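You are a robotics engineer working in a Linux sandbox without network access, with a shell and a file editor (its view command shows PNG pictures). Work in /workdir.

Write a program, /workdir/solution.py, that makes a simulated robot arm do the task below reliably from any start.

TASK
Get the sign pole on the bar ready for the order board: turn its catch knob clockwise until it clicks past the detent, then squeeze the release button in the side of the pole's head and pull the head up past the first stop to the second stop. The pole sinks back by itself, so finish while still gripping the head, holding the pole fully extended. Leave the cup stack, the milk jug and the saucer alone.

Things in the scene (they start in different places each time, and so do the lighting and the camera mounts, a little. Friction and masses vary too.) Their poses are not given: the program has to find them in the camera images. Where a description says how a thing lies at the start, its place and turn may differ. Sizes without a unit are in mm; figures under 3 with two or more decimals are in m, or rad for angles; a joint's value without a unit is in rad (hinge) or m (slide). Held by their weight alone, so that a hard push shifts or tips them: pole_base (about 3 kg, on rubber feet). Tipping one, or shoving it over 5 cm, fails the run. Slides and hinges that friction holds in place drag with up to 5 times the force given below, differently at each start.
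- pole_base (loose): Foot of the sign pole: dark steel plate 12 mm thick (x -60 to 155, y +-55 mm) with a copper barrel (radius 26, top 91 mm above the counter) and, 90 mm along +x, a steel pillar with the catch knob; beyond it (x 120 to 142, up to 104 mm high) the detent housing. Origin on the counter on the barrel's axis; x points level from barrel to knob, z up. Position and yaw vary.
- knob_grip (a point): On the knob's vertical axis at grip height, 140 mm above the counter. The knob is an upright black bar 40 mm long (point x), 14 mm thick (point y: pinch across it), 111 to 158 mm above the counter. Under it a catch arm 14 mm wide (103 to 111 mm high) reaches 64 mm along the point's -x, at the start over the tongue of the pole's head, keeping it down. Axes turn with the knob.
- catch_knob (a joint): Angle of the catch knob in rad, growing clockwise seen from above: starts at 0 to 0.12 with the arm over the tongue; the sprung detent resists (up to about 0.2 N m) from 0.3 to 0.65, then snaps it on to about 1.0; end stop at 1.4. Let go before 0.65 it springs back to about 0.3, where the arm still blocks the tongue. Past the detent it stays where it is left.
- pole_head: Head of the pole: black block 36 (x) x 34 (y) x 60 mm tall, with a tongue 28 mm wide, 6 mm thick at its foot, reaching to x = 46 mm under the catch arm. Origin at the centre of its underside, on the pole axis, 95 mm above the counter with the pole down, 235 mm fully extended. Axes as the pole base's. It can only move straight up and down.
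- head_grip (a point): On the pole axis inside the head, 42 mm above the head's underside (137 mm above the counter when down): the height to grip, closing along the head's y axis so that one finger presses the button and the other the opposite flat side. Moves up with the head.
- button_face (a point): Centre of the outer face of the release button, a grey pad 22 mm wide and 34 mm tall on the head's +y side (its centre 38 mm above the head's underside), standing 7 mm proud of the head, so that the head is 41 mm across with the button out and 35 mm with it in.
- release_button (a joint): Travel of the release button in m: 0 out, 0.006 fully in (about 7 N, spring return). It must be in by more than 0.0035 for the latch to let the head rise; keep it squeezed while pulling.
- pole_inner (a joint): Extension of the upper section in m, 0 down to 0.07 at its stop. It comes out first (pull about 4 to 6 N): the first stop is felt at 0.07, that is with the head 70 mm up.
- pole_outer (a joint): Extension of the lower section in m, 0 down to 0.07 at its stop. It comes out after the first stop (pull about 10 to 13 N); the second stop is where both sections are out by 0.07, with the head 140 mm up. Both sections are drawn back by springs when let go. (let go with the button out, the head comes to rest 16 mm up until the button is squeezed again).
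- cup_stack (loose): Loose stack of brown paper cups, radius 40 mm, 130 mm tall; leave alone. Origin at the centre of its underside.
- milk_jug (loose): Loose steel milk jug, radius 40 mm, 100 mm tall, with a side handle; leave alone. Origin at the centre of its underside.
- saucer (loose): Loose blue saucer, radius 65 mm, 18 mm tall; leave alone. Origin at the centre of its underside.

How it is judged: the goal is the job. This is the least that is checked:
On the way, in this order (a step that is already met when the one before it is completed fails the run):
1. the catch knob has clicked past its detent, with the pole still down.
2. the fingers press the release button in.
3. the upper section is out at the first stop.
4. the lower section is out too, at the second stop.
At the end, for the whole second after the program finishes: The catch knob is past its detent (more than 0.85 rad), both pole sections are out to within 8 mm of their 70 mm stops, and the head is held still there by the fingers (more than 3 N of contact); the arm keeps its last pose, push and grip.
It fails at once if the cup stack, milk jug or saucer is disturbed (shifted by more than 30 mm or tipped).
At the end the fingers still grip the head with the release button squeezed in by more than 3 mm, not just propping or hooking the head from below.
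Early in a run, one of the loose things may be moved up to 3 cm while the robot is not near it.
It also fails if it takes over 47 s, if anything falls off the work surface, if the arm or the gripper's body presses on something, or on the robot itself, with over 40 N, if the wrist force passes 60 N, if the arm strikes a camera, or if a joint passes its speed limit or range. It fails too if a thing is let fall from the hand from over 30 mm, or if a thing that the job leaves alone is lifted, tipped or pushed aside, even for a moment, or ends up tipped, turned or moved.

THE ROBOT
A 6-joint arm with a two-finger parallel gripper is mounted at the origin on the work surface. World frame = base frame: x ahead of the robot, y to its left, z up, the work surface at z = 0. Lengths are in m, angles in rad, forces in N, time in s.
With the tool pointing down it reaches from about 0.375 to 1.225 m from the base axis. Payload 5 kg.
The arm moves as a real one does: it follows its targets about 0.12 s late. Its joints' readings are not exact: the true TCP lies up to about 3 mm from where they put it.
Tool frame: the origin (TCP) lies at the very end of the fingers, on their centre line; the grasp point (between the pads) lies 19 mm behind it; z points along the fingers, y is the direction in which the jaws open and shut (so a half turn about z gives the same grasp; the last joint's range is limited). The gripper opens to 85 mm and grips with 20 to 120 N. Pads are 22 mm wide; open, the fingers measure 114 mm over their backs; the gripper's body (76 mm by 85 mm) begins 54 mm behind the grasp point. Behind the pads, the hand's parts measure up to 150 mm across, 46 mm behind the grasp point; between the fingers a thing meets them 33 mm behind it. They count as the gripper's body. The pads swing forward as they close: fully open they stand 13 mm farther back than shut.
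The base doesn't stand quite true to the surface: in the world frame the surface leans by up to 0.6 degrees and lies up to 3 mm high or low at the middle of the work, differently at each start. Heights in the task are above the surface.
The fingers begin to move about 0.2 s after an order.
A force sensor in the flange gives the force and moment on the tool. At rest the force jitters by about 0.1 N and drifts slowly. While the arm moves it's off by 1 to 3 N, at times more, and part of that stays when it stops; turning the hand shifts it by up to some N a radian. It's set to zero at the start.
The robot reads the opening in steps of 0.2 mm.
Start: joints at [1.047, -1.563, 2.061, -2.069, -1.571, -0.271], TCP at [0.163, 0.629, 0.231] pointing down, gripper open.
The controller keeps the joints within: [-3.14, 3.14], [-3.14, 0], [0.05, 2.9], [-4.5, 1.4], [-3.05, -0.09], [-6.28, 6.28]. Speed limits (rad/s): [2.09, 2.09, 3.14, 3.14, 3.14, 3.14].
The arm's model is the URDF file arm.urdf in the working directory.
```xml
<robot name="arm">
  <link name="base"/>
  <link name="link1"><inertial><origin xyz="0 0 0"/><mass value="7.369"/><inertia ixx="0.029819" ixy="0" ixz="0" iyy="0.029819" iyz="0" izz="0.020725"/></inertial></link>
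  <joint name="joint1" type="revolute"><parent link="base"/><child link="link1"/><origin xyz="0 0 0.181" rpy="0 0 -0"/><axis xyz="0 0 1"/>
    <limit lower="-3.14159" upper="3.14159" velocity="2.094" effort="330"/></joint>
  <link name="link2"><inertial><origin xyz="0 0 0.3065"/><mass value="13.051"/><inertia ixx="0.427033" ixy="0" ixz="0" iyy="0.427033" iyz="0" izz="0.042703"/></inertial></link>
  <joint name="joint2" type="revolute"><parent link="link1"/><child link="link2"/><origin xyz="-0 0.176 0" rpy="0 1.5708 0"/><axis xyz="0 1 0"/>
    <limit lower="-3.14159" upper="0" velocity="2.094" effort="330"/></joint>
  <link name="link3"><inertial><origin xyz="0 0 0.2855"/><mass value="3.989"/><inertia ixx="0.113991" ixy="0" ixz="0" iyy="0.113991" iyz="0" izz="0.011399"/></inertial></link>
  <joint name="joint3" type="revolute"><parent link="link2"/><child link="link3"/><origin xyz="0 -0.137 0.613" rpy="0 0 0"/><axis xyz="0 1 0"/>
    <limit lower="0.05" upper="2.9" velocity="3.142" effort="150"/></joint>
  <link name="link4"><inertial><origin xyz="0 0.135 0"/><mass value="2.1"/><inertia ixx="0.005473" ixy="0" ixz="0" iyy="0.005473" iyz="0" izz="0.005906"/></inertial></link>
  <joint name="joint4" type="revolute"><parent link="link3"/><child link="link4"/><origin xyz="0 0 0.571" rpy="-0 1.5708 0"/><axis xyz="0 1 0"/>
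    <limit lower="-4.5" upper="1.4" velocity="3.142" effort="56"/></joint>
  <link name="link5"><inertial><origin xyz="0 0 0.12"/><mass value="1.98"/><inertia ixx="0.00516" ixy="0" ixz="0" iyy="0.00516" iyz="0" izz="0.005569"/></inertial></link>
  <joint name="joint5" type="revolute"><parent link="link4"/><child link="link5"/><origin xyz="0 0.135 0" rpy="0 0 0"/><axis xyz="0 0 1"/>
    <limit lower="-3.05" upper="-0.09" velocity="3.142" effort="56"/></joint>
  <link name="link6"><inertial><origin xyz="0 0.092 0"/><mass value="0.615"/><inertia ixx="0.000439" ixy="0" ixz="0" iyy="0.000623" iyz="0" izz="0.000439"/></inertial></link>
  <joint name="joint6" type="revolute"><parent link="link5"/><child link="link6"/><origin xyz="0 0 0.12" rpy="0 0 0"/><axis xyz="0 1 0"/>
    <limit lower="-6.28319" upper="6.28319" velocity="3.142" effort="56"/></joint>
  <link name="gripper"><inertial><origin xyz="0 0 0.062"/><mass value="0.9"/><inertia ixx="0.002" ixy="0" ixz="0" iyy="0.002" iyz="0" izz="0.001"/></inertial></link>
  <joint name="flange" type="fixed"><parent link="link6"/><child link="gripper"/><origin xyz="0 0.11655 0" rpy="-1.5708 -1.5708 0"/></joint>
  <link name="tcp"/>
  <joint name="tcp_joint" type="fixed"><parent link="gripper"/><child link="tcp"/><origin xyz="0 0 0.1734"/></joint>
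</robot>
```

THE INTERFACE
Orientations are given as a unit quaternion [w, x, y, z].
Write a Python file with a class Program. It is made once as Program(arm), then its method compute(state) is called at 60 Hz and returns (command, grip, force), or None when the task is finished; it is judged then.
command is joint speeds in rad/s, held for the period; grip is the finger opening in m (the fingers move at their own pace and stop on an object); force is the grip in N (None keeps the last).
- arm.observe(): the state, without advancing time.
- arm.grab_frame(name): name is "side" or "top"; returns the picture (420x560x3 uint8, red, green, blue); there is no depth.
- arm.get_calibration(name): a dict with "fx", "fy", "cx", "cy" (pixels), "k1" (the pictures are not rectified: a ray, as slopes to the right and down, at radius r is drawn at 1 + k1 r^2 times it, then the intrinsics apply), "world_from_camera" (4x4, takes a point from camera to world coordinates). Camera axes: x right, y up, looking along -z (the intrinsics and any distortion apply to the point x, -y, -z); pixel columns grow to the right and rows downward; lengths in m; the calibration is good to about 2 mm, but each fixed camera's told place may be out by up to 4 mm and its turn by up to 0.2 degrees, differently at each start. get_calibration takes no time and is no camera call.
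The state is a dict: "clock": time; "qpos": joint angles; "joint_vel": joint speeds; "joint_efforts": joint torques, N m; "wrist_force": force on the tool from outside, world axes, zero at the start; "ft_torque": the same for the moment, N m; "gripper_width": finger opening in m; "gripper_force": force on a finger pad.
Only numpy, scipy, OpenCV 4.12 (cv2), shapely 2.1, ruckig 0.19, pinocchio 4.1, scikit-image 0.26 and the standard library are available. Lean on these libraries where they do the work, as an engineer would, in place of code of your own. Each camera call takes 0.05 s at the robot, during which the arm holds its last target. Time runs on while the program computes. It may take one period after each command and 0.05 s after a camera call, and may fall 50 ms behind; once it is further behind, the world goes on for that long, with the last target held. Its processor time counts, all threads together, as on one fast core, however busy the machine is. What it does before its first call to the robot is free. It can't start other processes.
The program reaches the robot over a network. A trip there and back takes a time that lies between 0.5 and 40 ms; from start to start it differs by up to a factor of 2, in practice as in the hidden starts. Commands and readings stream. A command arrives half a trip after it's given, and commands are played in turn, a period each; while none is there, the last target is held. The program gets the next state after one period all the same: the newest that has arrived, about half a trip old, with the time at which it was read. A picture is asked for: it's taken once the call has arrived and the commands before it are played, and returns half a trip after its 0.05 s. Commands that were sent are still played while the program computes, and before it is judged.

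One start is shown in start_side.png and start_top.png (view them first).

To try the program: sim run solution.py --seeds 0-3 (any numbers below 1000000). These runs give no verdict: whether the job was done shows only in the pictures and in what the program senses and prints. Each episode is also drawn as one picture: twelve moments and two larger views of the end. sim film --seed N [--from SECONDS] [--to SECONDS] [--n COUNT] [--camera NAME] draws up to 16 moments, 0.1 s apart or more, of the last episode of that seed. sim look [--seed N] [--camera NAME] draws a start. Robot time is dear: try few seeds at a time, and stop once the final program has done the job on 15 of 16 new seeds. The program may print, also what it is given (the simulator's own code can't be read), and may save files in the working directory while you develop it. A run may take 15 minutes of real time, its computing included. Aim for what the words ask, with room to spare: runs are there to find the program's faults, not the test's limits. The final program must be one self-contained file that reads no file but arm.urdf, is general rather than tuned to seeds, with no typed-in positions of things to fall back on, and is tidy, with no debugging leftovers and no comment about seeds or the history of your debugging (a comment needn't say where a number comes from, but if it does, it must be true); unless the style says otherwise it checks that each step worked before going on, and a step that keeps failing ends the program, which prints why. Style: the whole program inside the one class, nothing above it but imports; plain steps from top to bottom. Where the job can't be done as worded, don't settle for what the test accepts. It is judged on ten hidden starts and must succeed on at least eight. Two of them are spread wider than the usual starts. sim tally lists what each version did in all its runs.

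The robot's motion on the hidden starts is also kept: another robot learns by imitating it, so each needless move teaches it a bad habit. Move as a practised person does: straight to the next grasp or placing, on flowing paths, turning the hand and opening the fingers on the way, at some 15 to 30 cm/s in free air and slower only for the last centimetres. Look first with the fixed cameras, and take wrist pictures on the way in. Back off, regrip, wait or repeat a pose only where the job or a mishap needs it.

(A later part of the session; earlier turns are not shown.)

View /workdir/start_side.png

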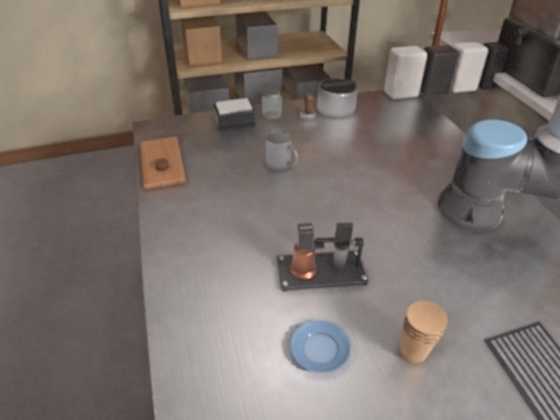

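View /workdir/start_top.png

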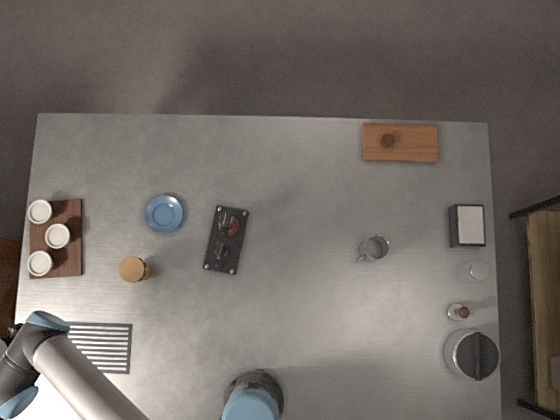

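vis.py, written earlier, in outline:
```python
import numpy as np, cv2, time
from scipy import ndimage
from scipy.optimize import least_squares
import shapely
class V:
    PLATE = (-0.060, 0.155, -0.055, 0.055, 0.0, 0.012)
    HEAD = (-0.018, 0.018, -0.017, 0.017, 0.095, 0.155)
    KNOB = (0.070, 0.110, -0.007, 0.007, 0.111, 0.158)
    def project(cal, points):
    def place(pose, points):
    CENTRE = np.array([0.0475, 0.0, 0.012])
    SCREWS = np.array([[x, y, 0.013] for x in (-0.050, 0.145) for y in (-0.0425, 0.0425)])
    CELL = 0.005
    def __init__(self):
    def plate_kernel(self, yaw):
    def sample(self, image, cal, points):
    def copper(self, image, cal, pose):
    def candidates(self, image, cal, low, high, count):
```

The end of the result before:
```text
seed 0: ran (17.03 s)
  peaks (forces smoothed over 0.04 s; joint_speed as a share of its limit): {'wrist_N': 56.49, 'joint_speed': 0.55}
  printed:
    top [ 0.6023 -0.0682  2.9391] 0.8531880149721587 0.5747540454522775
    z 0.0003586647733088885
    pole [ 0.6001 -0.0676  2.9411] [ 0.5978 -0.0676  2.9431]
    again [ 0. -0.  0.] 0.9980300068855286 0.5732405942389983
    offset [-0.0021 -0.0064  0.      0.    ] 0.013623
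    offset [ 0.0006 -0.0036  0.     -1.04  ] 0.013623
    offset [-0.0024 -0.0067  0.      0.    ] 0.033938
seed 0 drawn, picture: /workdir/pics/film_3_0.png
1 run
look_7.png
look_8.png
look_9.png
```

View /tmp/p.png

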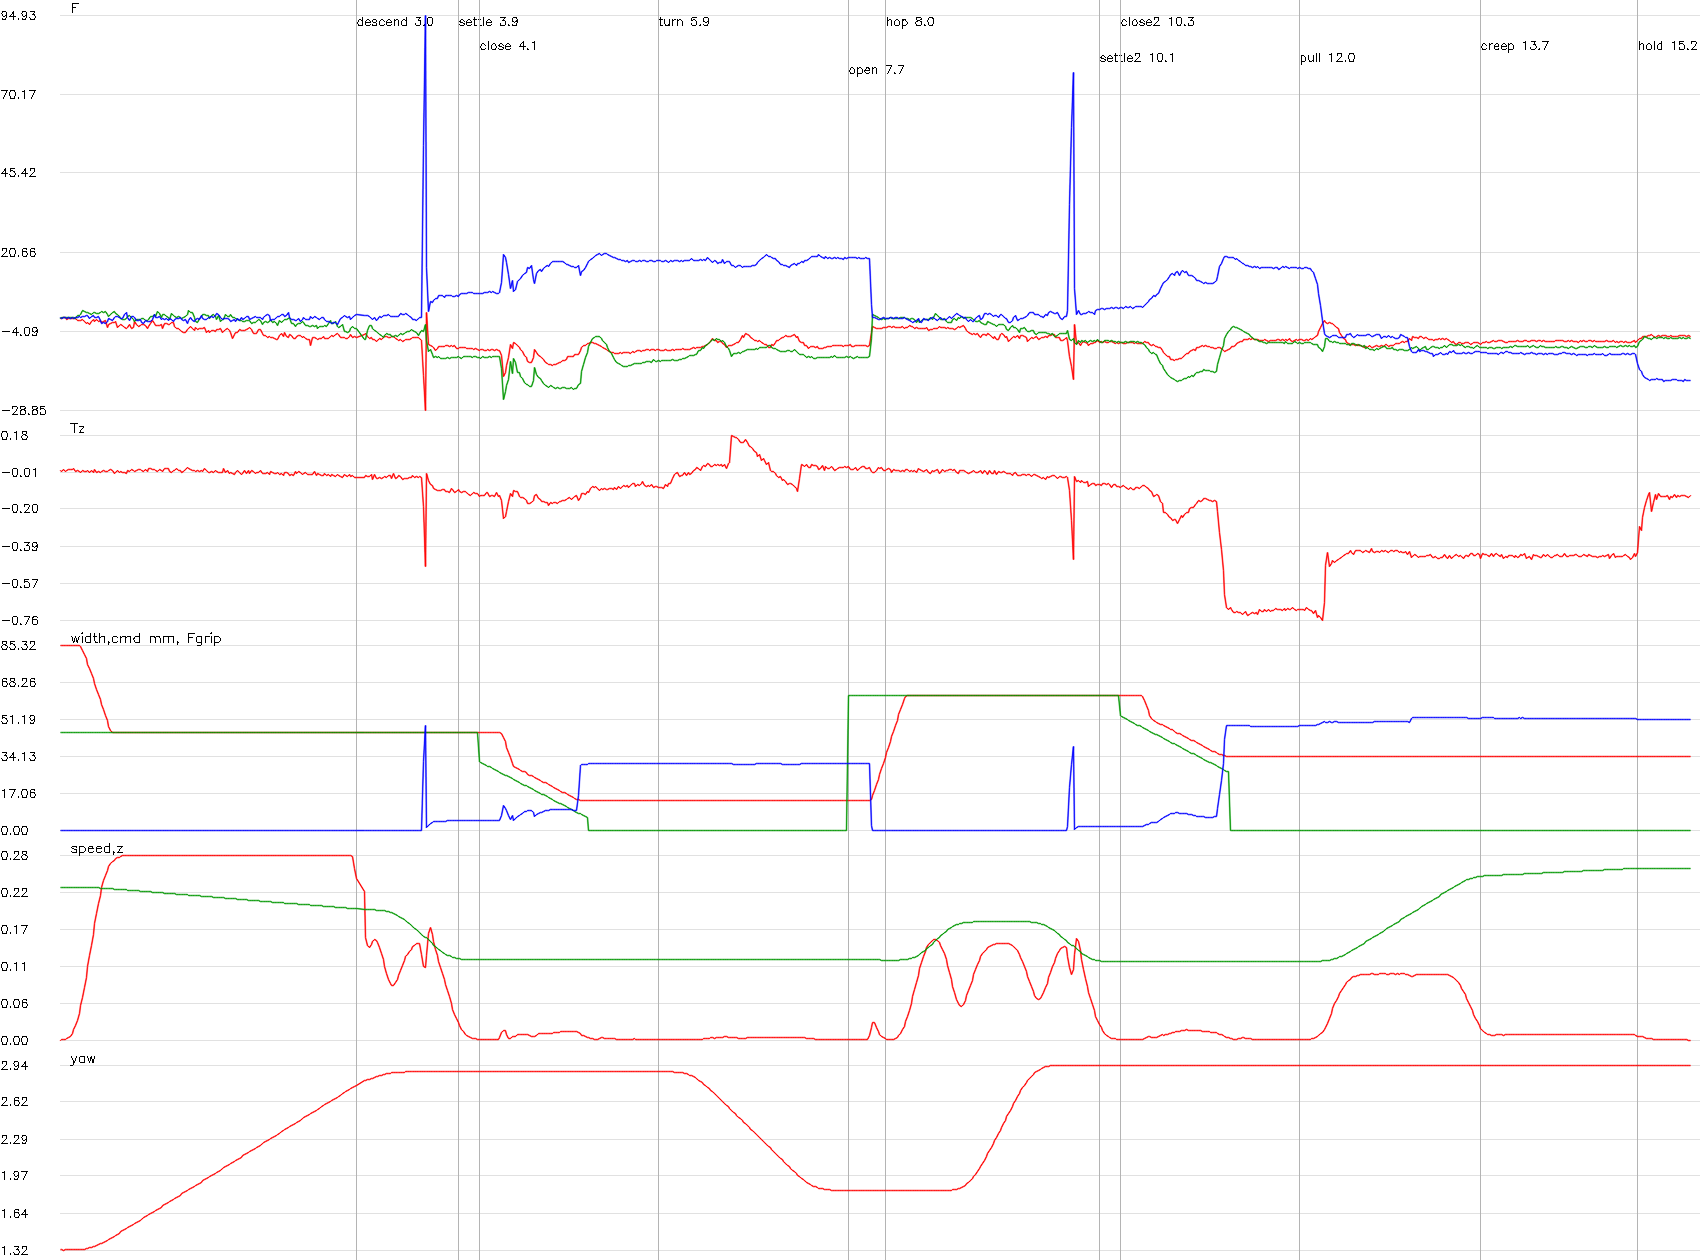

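```bash
cd /workdir; python3 -c "
import pickle,glob,numpy as np
np.set_printoptions(precision=4,suppress=True,linewidth=200)
log,_=pickle.load(open(sorted(glob.glob('data/run*'))[-1],'rb'))
for i,l in enumerate(log):
  if i<8 or 165<i<185 or i%25==0: print(i,round(l['clock'],3),l['phase'],l['pose'],(l['pose']-l['target'])*1000, l['wrist_force'])
"
```

View /workdir/pics/film_3_0.png

```text
0 0.0 travel [0.1626 0.6293 0.2313 1.318 ] [-0.0025  0.0048  0.0002 -0.011 ] [0. 0. 0.]
1 0.133 travel [0.1626 0.6294 0.2314 1.318 ] [-0.0212  0.0571  0.0272 -0.0973] [-0.2204 -0.2349  0.1241]
2 0.15 travel [0.1626 0.6294 0.2313 1.318 ] [-0.0716  0.1385  0.0118 -0.3096] [-0.0402  0.116  -0.0921]
3 0.167 travel [0.1626 0.6293 0.2313 1.318 ] [-0.1578  0.3035  0.0035 -0.7267] [0.1638 0.0437 0.067 ]
4 0.183 travel [0.1626 0.6294 0.2313 1.318 ] [-0.3151  0.608   0.0418 -1.3844] [0.0891 0.1999 0.0362]
5 0.2 travel [0.1626 0.6293 0.2314 1.318 ] [-0.52    1.0375  0.0743 -2.3659] [-0.3622  0.0254 -0.2927]
6 0.217 travel [0.1626 0.6293 0.2313 1.3181] [-0.795   1.6264  0.0991 -3.7388] [-0.1369  0.2816 -0.0025]
7 0.233 travel [0.1627 0.6293 0.2314 1.3182] [-1.1896  2.3973  0.1476 -5.5183] [-0.2747  0.1667 -0.1625]
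25 0.533 travel [0.1761 0.6035 0.23   1.3785] [-15.7358  30.9437   1.6636 -70.284 ] [-1.3227  2.1624 -1.7669]
50 0.95 travel [0.228  0.5029 0.2249 1.609 ] [-17.142   34.0215   1.9211 -78.2954] [-2.5    -0.8212 -0.8637]
75 1.367 travel [0.2813 0.3993 0.2195 1.8476] [-17.1326  34.0366   1.8981 -78.2831] [-3.436   2.3079 -0.8588]
100 1.783 travel [0.3347 0.2958 0.2141 2.0861] [-17.1083  34.1153   1.8875 -78.3174] [-6.4521  0.1396 -0.6612]
125 2.2 travel [0.3879 0.1922 0.2086 2.3246] [-17.1735  34.2012   1.7818 -78.3721] [-6.8354 -1.872   0.1324]
150 2.617 travel [0.4412 0.0887 0.2033 2.5631] [-17.208   34.2608   1.8392 -78.3962] [-6.3047 -2.7488 -0.3492]
166 2.883 travel [0.4753 0.0223 0.1998 2.7158] [-17.1508  34.0915   1.8729 -78.0584] [-6.3654 -4.5356  0.2654]
167 2.9 travel [0.4774 0.0182 0.1996 2.7253] [-17.0625  33.8972   1.8461 -77.5895] [-5.8722 -4.2204  0.4944]
168 2.917 travel [0.4795 0.014  0.1994 2.7348] [-16.8946  33.5697   1.8426 -76.8802] [-5.211  -3.3347 -0.3884]
169 2.933 travel [0.4817 0.0099 0.1992 2.7444] [-16.6491  33.1163   1.8387 -75.8122] [-6.2621 -2.8186  0.1297]
170 2.95 travel [0.4838 0.0058 0.199  2.7538] [-16.3512  32.4952   1.7834 -74.3938] [-5.8497 -3.4541  0.6253]
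171 2.967 descend [0.4859 0.0017 0.1988 2.7633] [-15.9339  31.6853   1.7491 -72.5531] [-6.0356 -3.1953  0.9833]
172 3.042 descend [ 0.4945 -0.0151  0.1979  2.8014] [ -8.8773  17.9158   1.1    -41.4666] [-5.3176 -6.6866  0.9137]
173 3.058 descend [ 0.4959 -0.0178  0.1978  2.807 ] [ -8.9731  18.0569   1.1643 -42.2277] [-4.7918 -6.6024  0.7593]
174 3.075 descend [ 0.497  -0.02    0.1977  2.8118] [ -9.1563  18.3307   1.264  -43.233 ] [-5.9709 -3.8212  0.6434]
175 3.092 descend [ 0.498  -0.0221  0.1975  2.8165] [ -9.3013  18.5057   1.4217 -43.7347] [-6.5443 -2.2332  0.4297]
176 3.108 descend [ 0.499  -0.0242  0.1974  2.8213] [ -9.2902  18.3815   1.6347 -43.4341] [-6.1279 -2.304  -0.1016]
177 3.125 descend [ 0.5001 -0.0263  0.1972  2.8265] [ -9.0955  17.9202   1.9324 -42.147 ] [-6.899  -3.1976 -0.4533]
178 3.142 descend [ 0.5012 -0.0286  0.1971  2.8318] [ -8.6993  17.1085   2.3314 -40.0575] [-6.8878 -3.8067  0.1465]
179 3.158 descend [ 0.5023 -0.0308  0.1969  2.8372] [ -8.1383  15.9948   2.8416 -37.2993] [-7.2643 -4.1145 -0.736 ]
180 3.175 descend [ 0.5035 -0.0331  0.1967  2.8425] [ -7.4258  14.6425   3.493  -34.0821] [-6.9128 -4.4998 -0.6303]
181 3.192 descend [ 0.5046 -0.0352  0.1965  2.8476] [ -6.648   13.1604   4.26   -30.593 ] [-6.5609 -5.3401  0.5777]
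182 3.208 descend [ 0.5057 -0.0373  0.1962  2.8523] [ -5.8196  11.5842   5.1381 -26.988 ] [-6.7672 -5.4649  0.1667]
183 3.225 descend [ 0.5067 -0.0392  0.1959  2.8567] [ -4.9966   9.9976   6.1036 -23.4098] [-6.274  -6.0485  0.7489]
184 3.242 descend [ 0.5076 -0.041   0.1954  2.8607] [ -4.196    8.4734   7.1282 -19.9587] [-5.9519 -5.4188  0.7872]
200 3.508 descend [ 0.5121 -0.0496  0.1717  2.8805] [ 0.1574  0.005  19.999  -0.5367] [-6.1221 -4.0457 -0.3645]
225 3.925 descend [ 0.5123 -0.0503  0.124   2.8807] [ 0.3695 -0.6698  2.9678 -0.3801] [ -9.4613 -12.3446   7.0542]
250 4.342 close [ 0.5124 -0.0504  0.1216  2.8807] [ 0.4658 -0.7084  0.6148 -0.3743] [-10.0862 -12.1217   8.0855]
275 4.758 close [ 0.5122 -0.053   0.1222  2.8805] [ 1.2411 -0.2372  1.1589 -0.6007] [-13.107  -20.3965  15.557 ]
300 5.175 close [ 0.511  -0.0573  0.1224  2.8805] [ 1.3142 -0.3139  1.3737 -0.5283] [ -8.1234 -10.7725  16.9793]
325 5.592 close [ 0.5111 -0.057   0.1224  2.8807] [ 1.2085 -1.022   1.3701 -0.3964] [-11.1448 -14.8279  17.7038]
350 6.008 turn [ 0.511  -0.0572  0.1224  2.8795] [ 1.1962 -1.1128  1.376  15.8364] [-10.1427 -13.2471  17.9045]
375 6.425 turn [ 0.5112 -0.0567  0.1224  2.6624] [  0.9639  -1.4699   1.3822 121.8383] [-7.7336 -6.7911 17.1071]
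400 6.842 turn [ 0.5122 -0.0555  0.1224  2.2884] [  0.8099  -1.3843   1.3862 122.8748] [-7.7878 -9.3061 18.5176]
425 7.258 turn [ 0.5133 -0.0546  0.1224  1.9253] [ 0.7878 -1.4175  1.3859 71.8841] [ -8.5951 -11.6543  17.9061]
450 7.675 open [ 0.5136 -0.0545  0.1224  1.8409] [ 1.1003 -1.2856  1.3734 -0.1795] [ -8.744  -12.3959  18.8855]
475 8.092 hop [ 0.5125 -0.0532  0.121   1.841 ] [ 0.0216 -0.0091 -0.4544 -0.0135] [-2.8884 -0.0309  0.162 ]
500 8.508 hop [ 0.5125 -0.0532  0.1505  1.841 ] [ -0.0122   0.0072 -19.6267  -0.0582] [-3.2929  1.307  -0.4155]
525 8.925 hop [ 0.5275 -0.0563  0.179   2.03  ] [ -17.8782    3.7563   -0.0113 -222.0119] [-5.707  -0.7767  0.8521]
550 9.342 hop [ 0.5846 -0.0683  0.1791  2.7401] [ -13.0212    2.6659    1.0665 -163.3715] [-5.4327 -3.3654 -0.1288]
575 9.758 hop [ 0.6007 -0.0717  0.1501  2.9403] [ 0.1337 -0.0423 18.9541 -0.7601] [-6.2453 -4.9068  0.4923]
600 10.175 settle2 [ 0.6007 -0.0719  0.1184  2.9409] [ 0.1044 -0.2479  0.4497 -0.1647] [-7.4687 -7.4659  3.1069]
625 10.592 close2 [ 0.601  -0.0722  0.1185  2.9408] [ 0.3892 -0.3884  0.4632 -0.2766] [ -8.3719 -10.943    7.111 ]
650 11.008 close2 [ 0.6002 -0.0763  0.1192  2.9404] [ 1.4758  0.5815  1.2232 -0.6507] [ -9.3763 -16.9457  11.8456]
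675 11.425 close2 [ 0.5994 -0.0796  0.1193  2.9407] [ 1.2976 -0.979   1.3482 -0.374 ] [-7.4277 -3.5097 17.7105]
700 11.842 close2 [ 0.5994 -0.0792  0.1194  2.9406] [ 1.2193 -0.8249  1.3862 -0.486 ] [-7.1436 -7.9738 15.66  ]
725 12.258 pull [ 0.5987 -0.0788  0.1204  2.9406] [-0.1    -0.3703 -6.2908 -0.4336] [-1.6815 -6.3084 -5.6687]
750 12.675 pull [ 0.5992 -0.0787  0.1535  2.9407] [ -0.2944  -0.195  -14.0295  -0.3989] [-9.1216 -9.9637 -5.9653]
775 13.092 pull [ 0.599  -0.079   0.1949  2.9407] [ -0.4567  -0.0722 -14.2398  -0.4015] [ -6.0076  -9.2939 -10.7909]
800 13.508 pull [ 0.5991 -0.0792  0.2359  2.9407] [ -0.5132  -0.133  -10.9407  -0.397 ] [ -7.6469  -8.3531 -11.0403]
825 13.925 creep [ 0.599  -0.0793  0.2498  2.9407] [-0.5662 -0.1022 -1.9045 -0.407 ] [ -7.0533  -9.501  -10.8841]
850 14.342 creep [ 0.599  -0.0793  0.2531  2.9406] [-0.5671 -0.1363 -1.936  -0.4274] [ -7.4255  -9.1603 -11.1992]
875 14.758 creep [ 0.599  -0.0793  0.2564  2.9407] [-0.5769 -0.0989 -1.9603 -0.3881] [ -7.2179  -9.0767 -11.4945]
900 15.175 creep [ 0.599  -0.0793  0.2598  2.9407] [-0.5801 -0.1089 -1.977  -0.4039] [ -7.4358  -8.8958 -11.1185]
925 15.592 hold [ 0.5986 -0.0789  0.2604  2.941 ] [-0.9665  0.2867 -1.623  -0.1058] [ -5.8942  -6.3169 -19.3298]
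```

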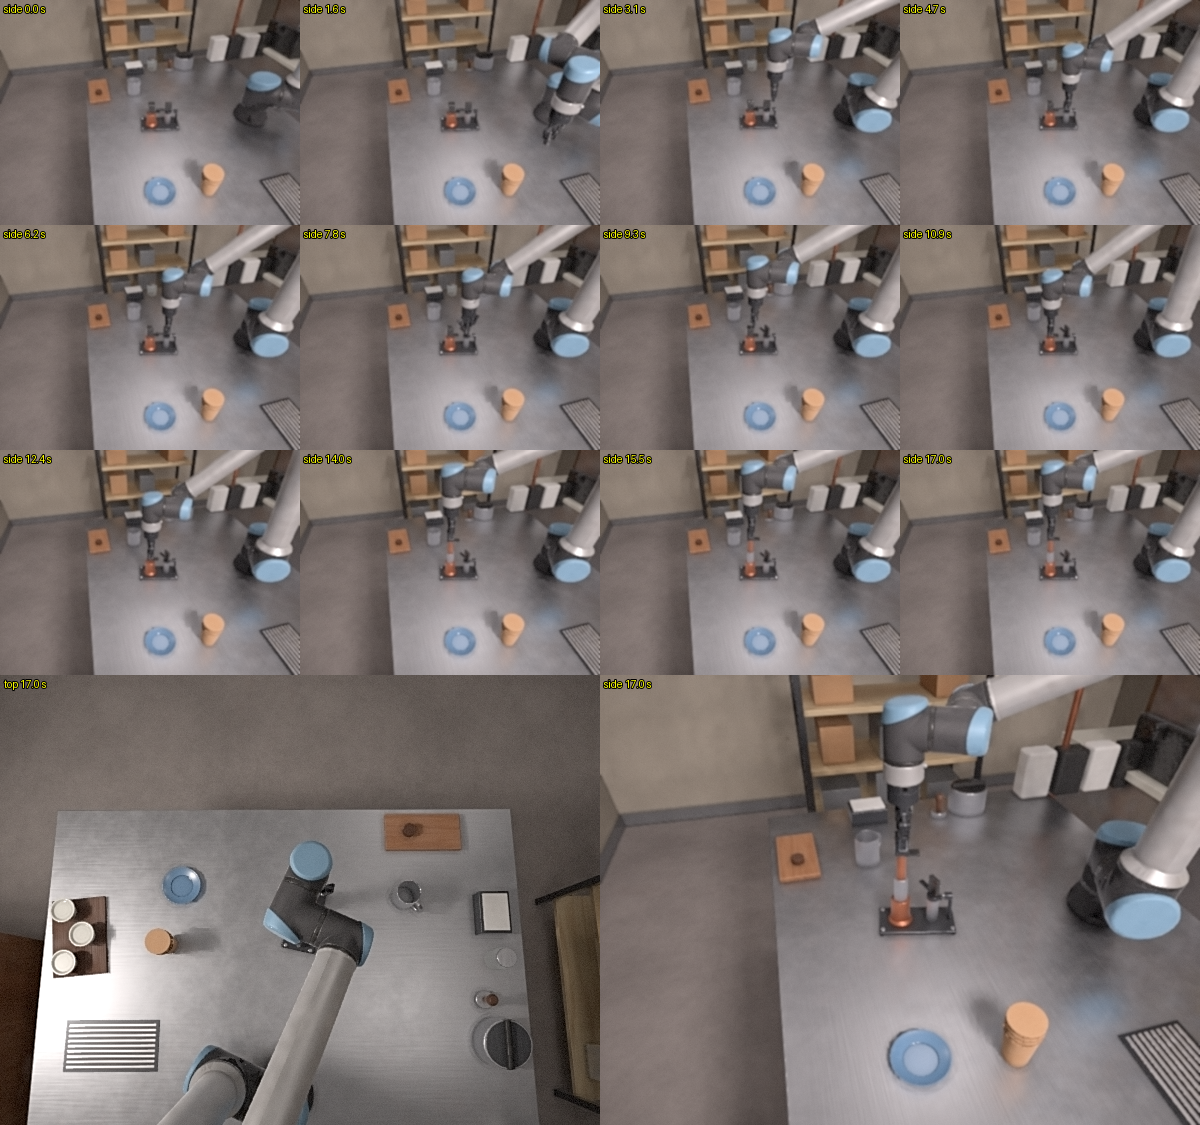

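```bash
cd /workdir; cat > t5.py <<'E'
import pickle,glob,numpy as np,cv2,pinocchio as pin
from vis import V
log,views=pickle.load(open(sorted(glob.glob('data/run*'))[-1],'rb'))
m=pin.buildModelFromUrdf('arm.urdf'); d=m.createData()
out=[]
for (n,v),q in zip(views,[log[0]['qpos'],log[0]['qpos'],log[172]['qpos']]):
    pin.framesForwardKinematics(m,d,q); T=d.oMf[m.getFrameId('tcp')]
    pts=[T.act(np.array([x,y,z])) for x,y,z in [(0,0,0),(0,0,-.1734),(0,0,-.29)]+[(a,b,-.003) for a in(-.011,.011) for b in (-.0225,.0225)]]
    pts+=[[.095*np.cos(a),.095*np.sin(a),0] for a in np.arange(0,6.28,.2)]+[[0,0,z] for z in (0,.181,.28)]
    im=cv2.resize(v['rgb'][...,::-1].astype(np.uint8),None,fx=3,fy=3,interpolation=cv2.INTER_CUBIC)
    for u in V.project(v,np.array(pts)): cv2.circle(im,tuple(np.round(u*3+1).astype(int)),2,(0,255,0),-1)
    out.append(im)
cv2.imwrite('/tmp/r.png',np.hstack([out[0][500:,400:1200],out[2][:760,600:]]))
E
python3 t5.py; sim film --seed 0 --from 3.3 --to 5.5 --n 12
```

View /tmp/r.png

```text
picture: /workdir/pics/part_0_0.png
```

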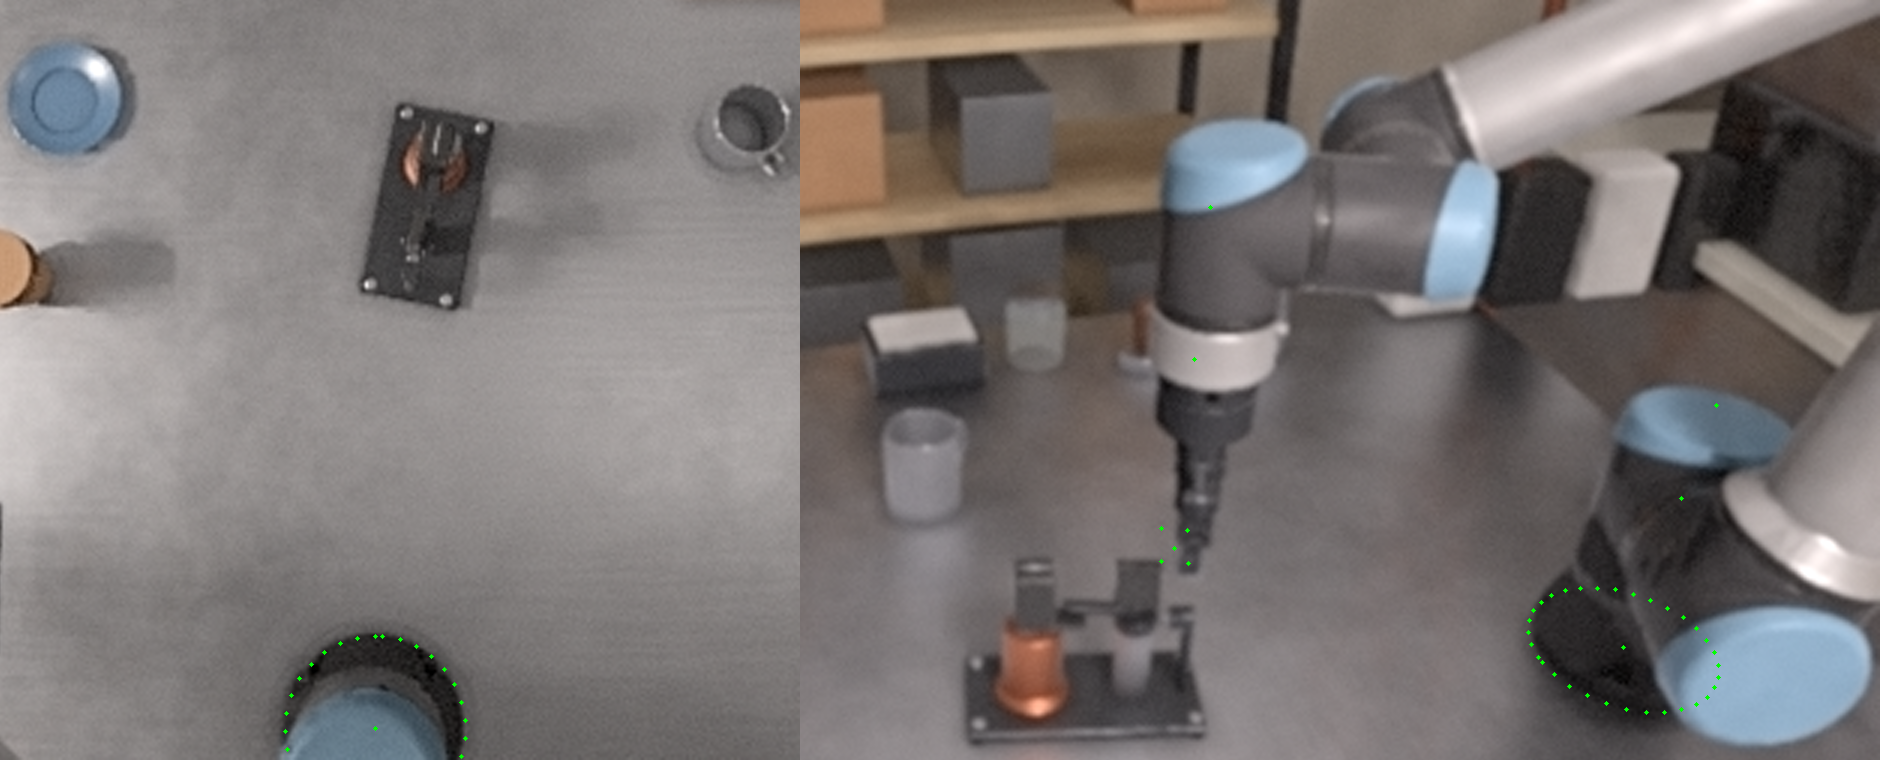

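View /workdir/pics/part_0_0.png

```bash
cd /workdir; python3 -c "
import pickle,glob,numpy as np
np.set_printoptions(precision=4,suppress=True,linewidth=200)
log,_=pickle.load(open(sorted(glob.glob('data/run*'))[-1],'rb'))
for i,l in enumerate(log):
  if 202<i<222 or i in (235,245,310,340,440,455,460,465,470,480) or 568<i<585: print(i,round(l['clock'],3),l['phase'],l['pose'], l['wrist_force'],l['ft_torque'],l['gripper_width'],l['gripper_force'])
"; sim film --seed 0 --from 2.5 --to 4.5 --n 4 --camera top
```

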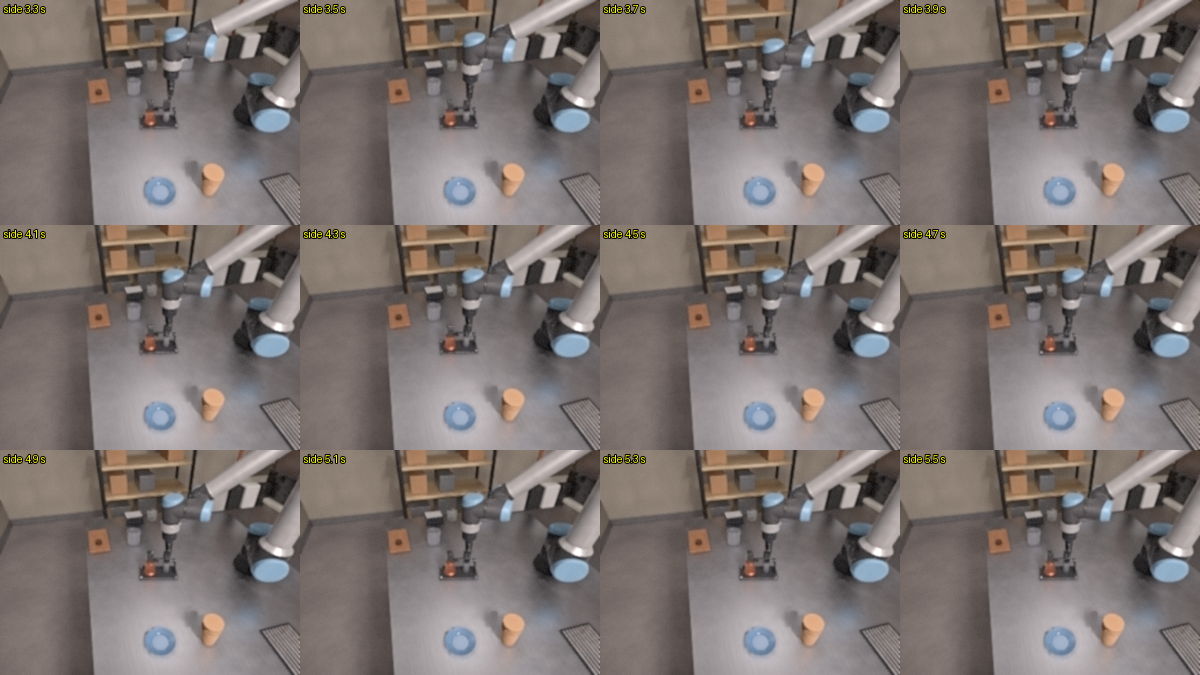

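```text
203 3.558 descend [ 0.5121 -0.0497  0.1646  2.8808] [-6.2512 -5.5261 -0.1314] [-0.1637  0.2234 -0.0327] 0.044932 0.0
204 3.575 descend [ 0.5121 -0.0497  0.1621  2.8808] [-6.5187 -4.8481  0.0378] [-0.1474  0.2362 -0.0322] 0.044932 0.0
205 3.592 descend [ 0.5121 -0.0497  0.1597  2.8809] [-7.0072 -3.94    0.1199] [-0.1533  0.2133 -0.0356] 0.044932 0.0
206 3.608 descend [ 0.5121 -0.0498  0.1573  2.8809] [-18.1047  -4.1962  53.9676] [-1.9014  3.1984 -0.1827] 0.044932 31.760854683816433
207 3.625 descend [ 0.5129 -0.0503  0.1557  2.8809] [-28.8469  -2.0271  94.9283] [-1.5935  6.9165 -0.4912] 0.044932 47.993232384324074
208 3.642 descend [ 0.514  -0.0509  0.1546  2.8809] [ 1.7969 -6.98   15.8106] [-0.8936 -1.1143 -0.0127] 0.044932 1.3022910431027412
209 3.658 descend [ 0.5142 -0.051   0.1523  2.8809] [ -8.2718 -10.5506   2.0377] [-1.659   0.5396 -0.0518] 0.044932 2.2116947919130325
210 3.675 descend [ 0.5137 -0.0508  0.1494  2.8809] [ -8.7025 -10.0224   5.1175] [-1.8186  0.6046 -0.0728] 0.044932 2.9472778737545013
211 3.692 descend [ 0.5133 -0.0506  0.1466  2.8809] [ -8.9354 -11.5623   4.9604] [-2.1487  0.8009 -0.0754] 0.044932 3.4730447083711624
212 3.708 descend [ 0.513  -0.0505  0.1439  2.8809] [ -9.1767 -12.2615   5.5595] [-2.2922  0.8534 -0.089 ] 0.044932 3.757784217596054
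213 3.725 descend [ 0.5127 -0.0504  0.1414  2.8808] [-10.126 -11.954   6.151] [-2.3573  0.8784 -0.0965] 0.044932 3.8838037848472595
214 3.742 descend [ 0.5126 -0.0504  0.1392  2.8808] [ -9.448  -12.382    6.2261] [-2.3971  0.9023 -0.0992] 0.044932 3.949204534292221
215 3.758 descend [ 0.5125 -0.0503  0.137   2.8808] [ -8.8261 -12.1471   6.9373] [-2.4069  0.8916 -0.1032] 0.044932 3.9923277497291565
216 3.775 descend [ 0.5124 -0.0503  0.135   2.8808] [ -8.997  -12.5619   7.0653] [-2.42    0.8998 -0.101 ] 0.044932 4.028632342815399
217 3.792 descend [ 0.5124 -0.0503  0.1332  2.8808] [ -9.0155 -12.7004   7.0066] [-2.4374  0.8977 -0.0961] 0.044932 4.060837626457214
218 3.808 descend [ 0.5125 -0.0504  0.1316  2.8807] [ -8.8142 -12.5953   6.3063] [-2.4613  0.8804 -0.0975] 0.044932 4.093826115131378
219 3.825 descend [ 0.5124 -0.0503  0.13    2.8807] [ -8.5033 -12.6421   7.0062] [-2.4833  0.8793 -0.1053] 0.044932 4.143944978713989
220 3.842 descend [ 0.5124 -0.0503  0.1286  2.8807] [ -8.7739 -12.4157   7.0788] [-2.477   0.8822 -0.1082] 0.044932 4.186262637376785
221 3.858 descend [ 0.5123 -0.0503  0.1274  2.8807] [ -9.0167 -12.585    7.0868] [-2.4964  0.8813 -0.113 ] 0.044932 4.217616319656372
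235 4.092 settle [ 0.5124 -0.0504  0.1217  2.8807] [ -9.7743 -12.033    7.6357] [-2.4366  1.017  -0.1094] 0.044932 4.263609945774078
245 4.258 close [ 0.5124 -0.0504  0.1216  2.8807] [ -9.8472 -12.2463   7.9915] [-2.4167  1.1137 -0.1273] 0.044932 4.271219819784164
310 5.342 close [ 0.511  -0.0574  0.1224  2.8809] [-9.5753 -7.7964 20.1184] [-0.8193  0.9823 -0.0923] 0.013623 30.83429127931595
340 5.842 close [ 0.511  -0.0572  0.1224  2.8807] [ -9.7417 -13.6895  17.8582] [-2.5307  1.1172 -0.0827] 0.013623 30.5996310710907
440 7.508 turn [ 0.5136 -0.0545  0.1224  1.8443] [ -9.0101 -12.221   18.7044] [-3.4393  1.8394  0.0197] 0.013623 30.589655935764313
455 7.758 open [ 0.5136 -0.0545  0.1224  1.8407] [ -8.6242 -12.22    18.684 ] [-3.4545  1.8459  0.0022] 0.013623 30.58357983827591
460 7.842 open [ 0.5136 -0.0545  0.1224  1.8406] [ -8.58   -12.4469  18.8469] [-3.4581  1.8488  0.0128] 0.013623 30.58359682559967
465 7.925 open [ 0.5132 -0.0539  0.1218  1.8407] [-2.9962  0.7557  0.2007] [ 0.0361  0.0998 -0.0095] 0.018403 0.0
470 8.008 open [ 0.5126 -0.0533  0.1211  1.841 ] [-3.0934 -0.3192  0.0938] [0.005  0.1107 0.0014] 0.030831 0.0
480 8.175 hop [ 0.5124 -0.0532  0.1212  1.841 ] [-2.9015  0.0418 -0.1925] [-0.017   0.1113 -0.0043] 0.055448000000000004 0.0
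569 9.658 hop [ 0.6006 -0.0717  0.1636  2.9373] [-6.0127 -5.716   1.2884] [-0.18    0.2116 -0.0319] 0.061901000000000005 0.0
570 9.675 hop [ 0.6007 -0.0717  0.1615  2.9382] [-6.1725 -5.6359  1.5835] [-0.1853  0.2284 -0.0414] 0.061901000000000005 0.0
571 9.692 hop [ 0.6007 -0.0717  0.1594  2.9389] [-6.1381 -4.8453  0.5902] [-0.1695  0.2209 -0.031 ] 0.061901000000000005 0.0
572 9.708 hop [ 0.6007 -0.0717  0.1571  2.9393] [-7.0253 -4.8081 -0.0964] [-0.1662  0.2311 -0.0278] 0.061901000000000005 0.0
573 9.725 hop [ 0.6007 -0.0717  0.1548  2.9397] [-7.0847 -4.7381 -0.394 ] [-0.1649  0.2231 -0.0354] 0.061901000000000005 0.0
574 9.742 hop [ 0.6007 -0.0717  0.1524  2.9401] [-6.8943 -4.8245  0.3967] [-0.1694  0.2214 -0.0332] 0.061901000000000005 0.0
575 9.758 hop [ 0.6007 -0.0717  0.1501  2.9403] [-6.2453 -4.9068  0.4923] [-0.169   0.2191 -0.0322] 0.061901000000000005 0.0
576 9.775 hop [ 0.6007 -0.0717  0.1477  2.9405] [-7.0401 -4.0682  2.2529] [-0.2459  0.3007 -0.0371] 0.061901000000000005 1.412985301867593
577 9.792 hop [ 0.6008 -0.0718  0.1454  2.9406] [-12.0932  -6.8469  35.5421] [-2.1827  1.5389 -0.1027] 0.06214 19.61378118954599
578 9.808 hop [ 0.6014 -0.0722  0.1438  2.9406] [-15.1068  -7.1333  59.6413] [-2.7187  2.7862 -0.2568] 0.06214 30.39926379919052
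579 9.825 hop [ 0.6022 -0.0727  0.1425  2.9407] [-19.1657  -6.3421  76.9921] [-3.088   4.3036 -0.4521] 0.06214 38.70531812310219
580 9.842 hop [ 0.6029 -0.073   0.1411  2.9407] [-2.0766 -7.8514  9.2459] [-0.8331 -0.4571 -0.0285] 0.06214 0.4458923265337944
581 9.858 hop [ 0.6027 -0.0728  0.1387  2.9408] [-7.9053 -8.2627  1.0746] [-1.0197  0.3221 -0.0549] 0.061901000000000005 1.1655822023749352
582 9.875 hop [ 0.6022 -0.0725  0.136   2.9408] [-7.6656 -7.0998  2.3592] [-1.0249  0.3493 -0.0515] 0.061901000000000005 1.4479007944464684
583 9.892 hop [ 0.6018 -0.0723  0.1336  2.9408] [-8.623  -7.6672  1.2341] [-1.0423  0.3973 -0.0607] 0.061901000000000005 1.4887425675988197
584 9.908 hop [ 0.6014 -0.0722  0.1313  2.9408] [-7.9589 -7.0829  1.2339] [-1.0682  0.4055 -0.0489] 0.06214 1.5161089226603508
picture: /workdir/pics/part_1_0.png
```

```bash
cd /workdir; sim film --seed 0 --from 0 --to 3.5 --n 2; sim film --seed 0 --from 2.9 --to 3.9 --n 11;  python3 -c "
import cv2,numpy as np
for k in (1,2,3): print(cv2.imread(f'pics/part_{k}_0.png').shape)
im=cv2.imread('pics/part_3_0.png')
t=[cv2.resize(im[r*225+75:r*225+140,c*300+130:c*300+195],None,fx=6,fy=6,interpolation=cv2.INTER_CUBIC) for r in range(3) for c in range(4)]
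cv2.imwrite('/tmp/r.png',np.vstack([np.hstack(t[i*4:i*4+4]) for i in range(3)]))
"
```

View /tmp/r.png

View /workdir/pics/part_1_0.png

```text
picture: /workdir/pics/part_2_0.png
picture: /workdir/pics/part_3_0.png
(900, 1200, 3)
(450, 1200, 3)
(675, 1200, 3)
```

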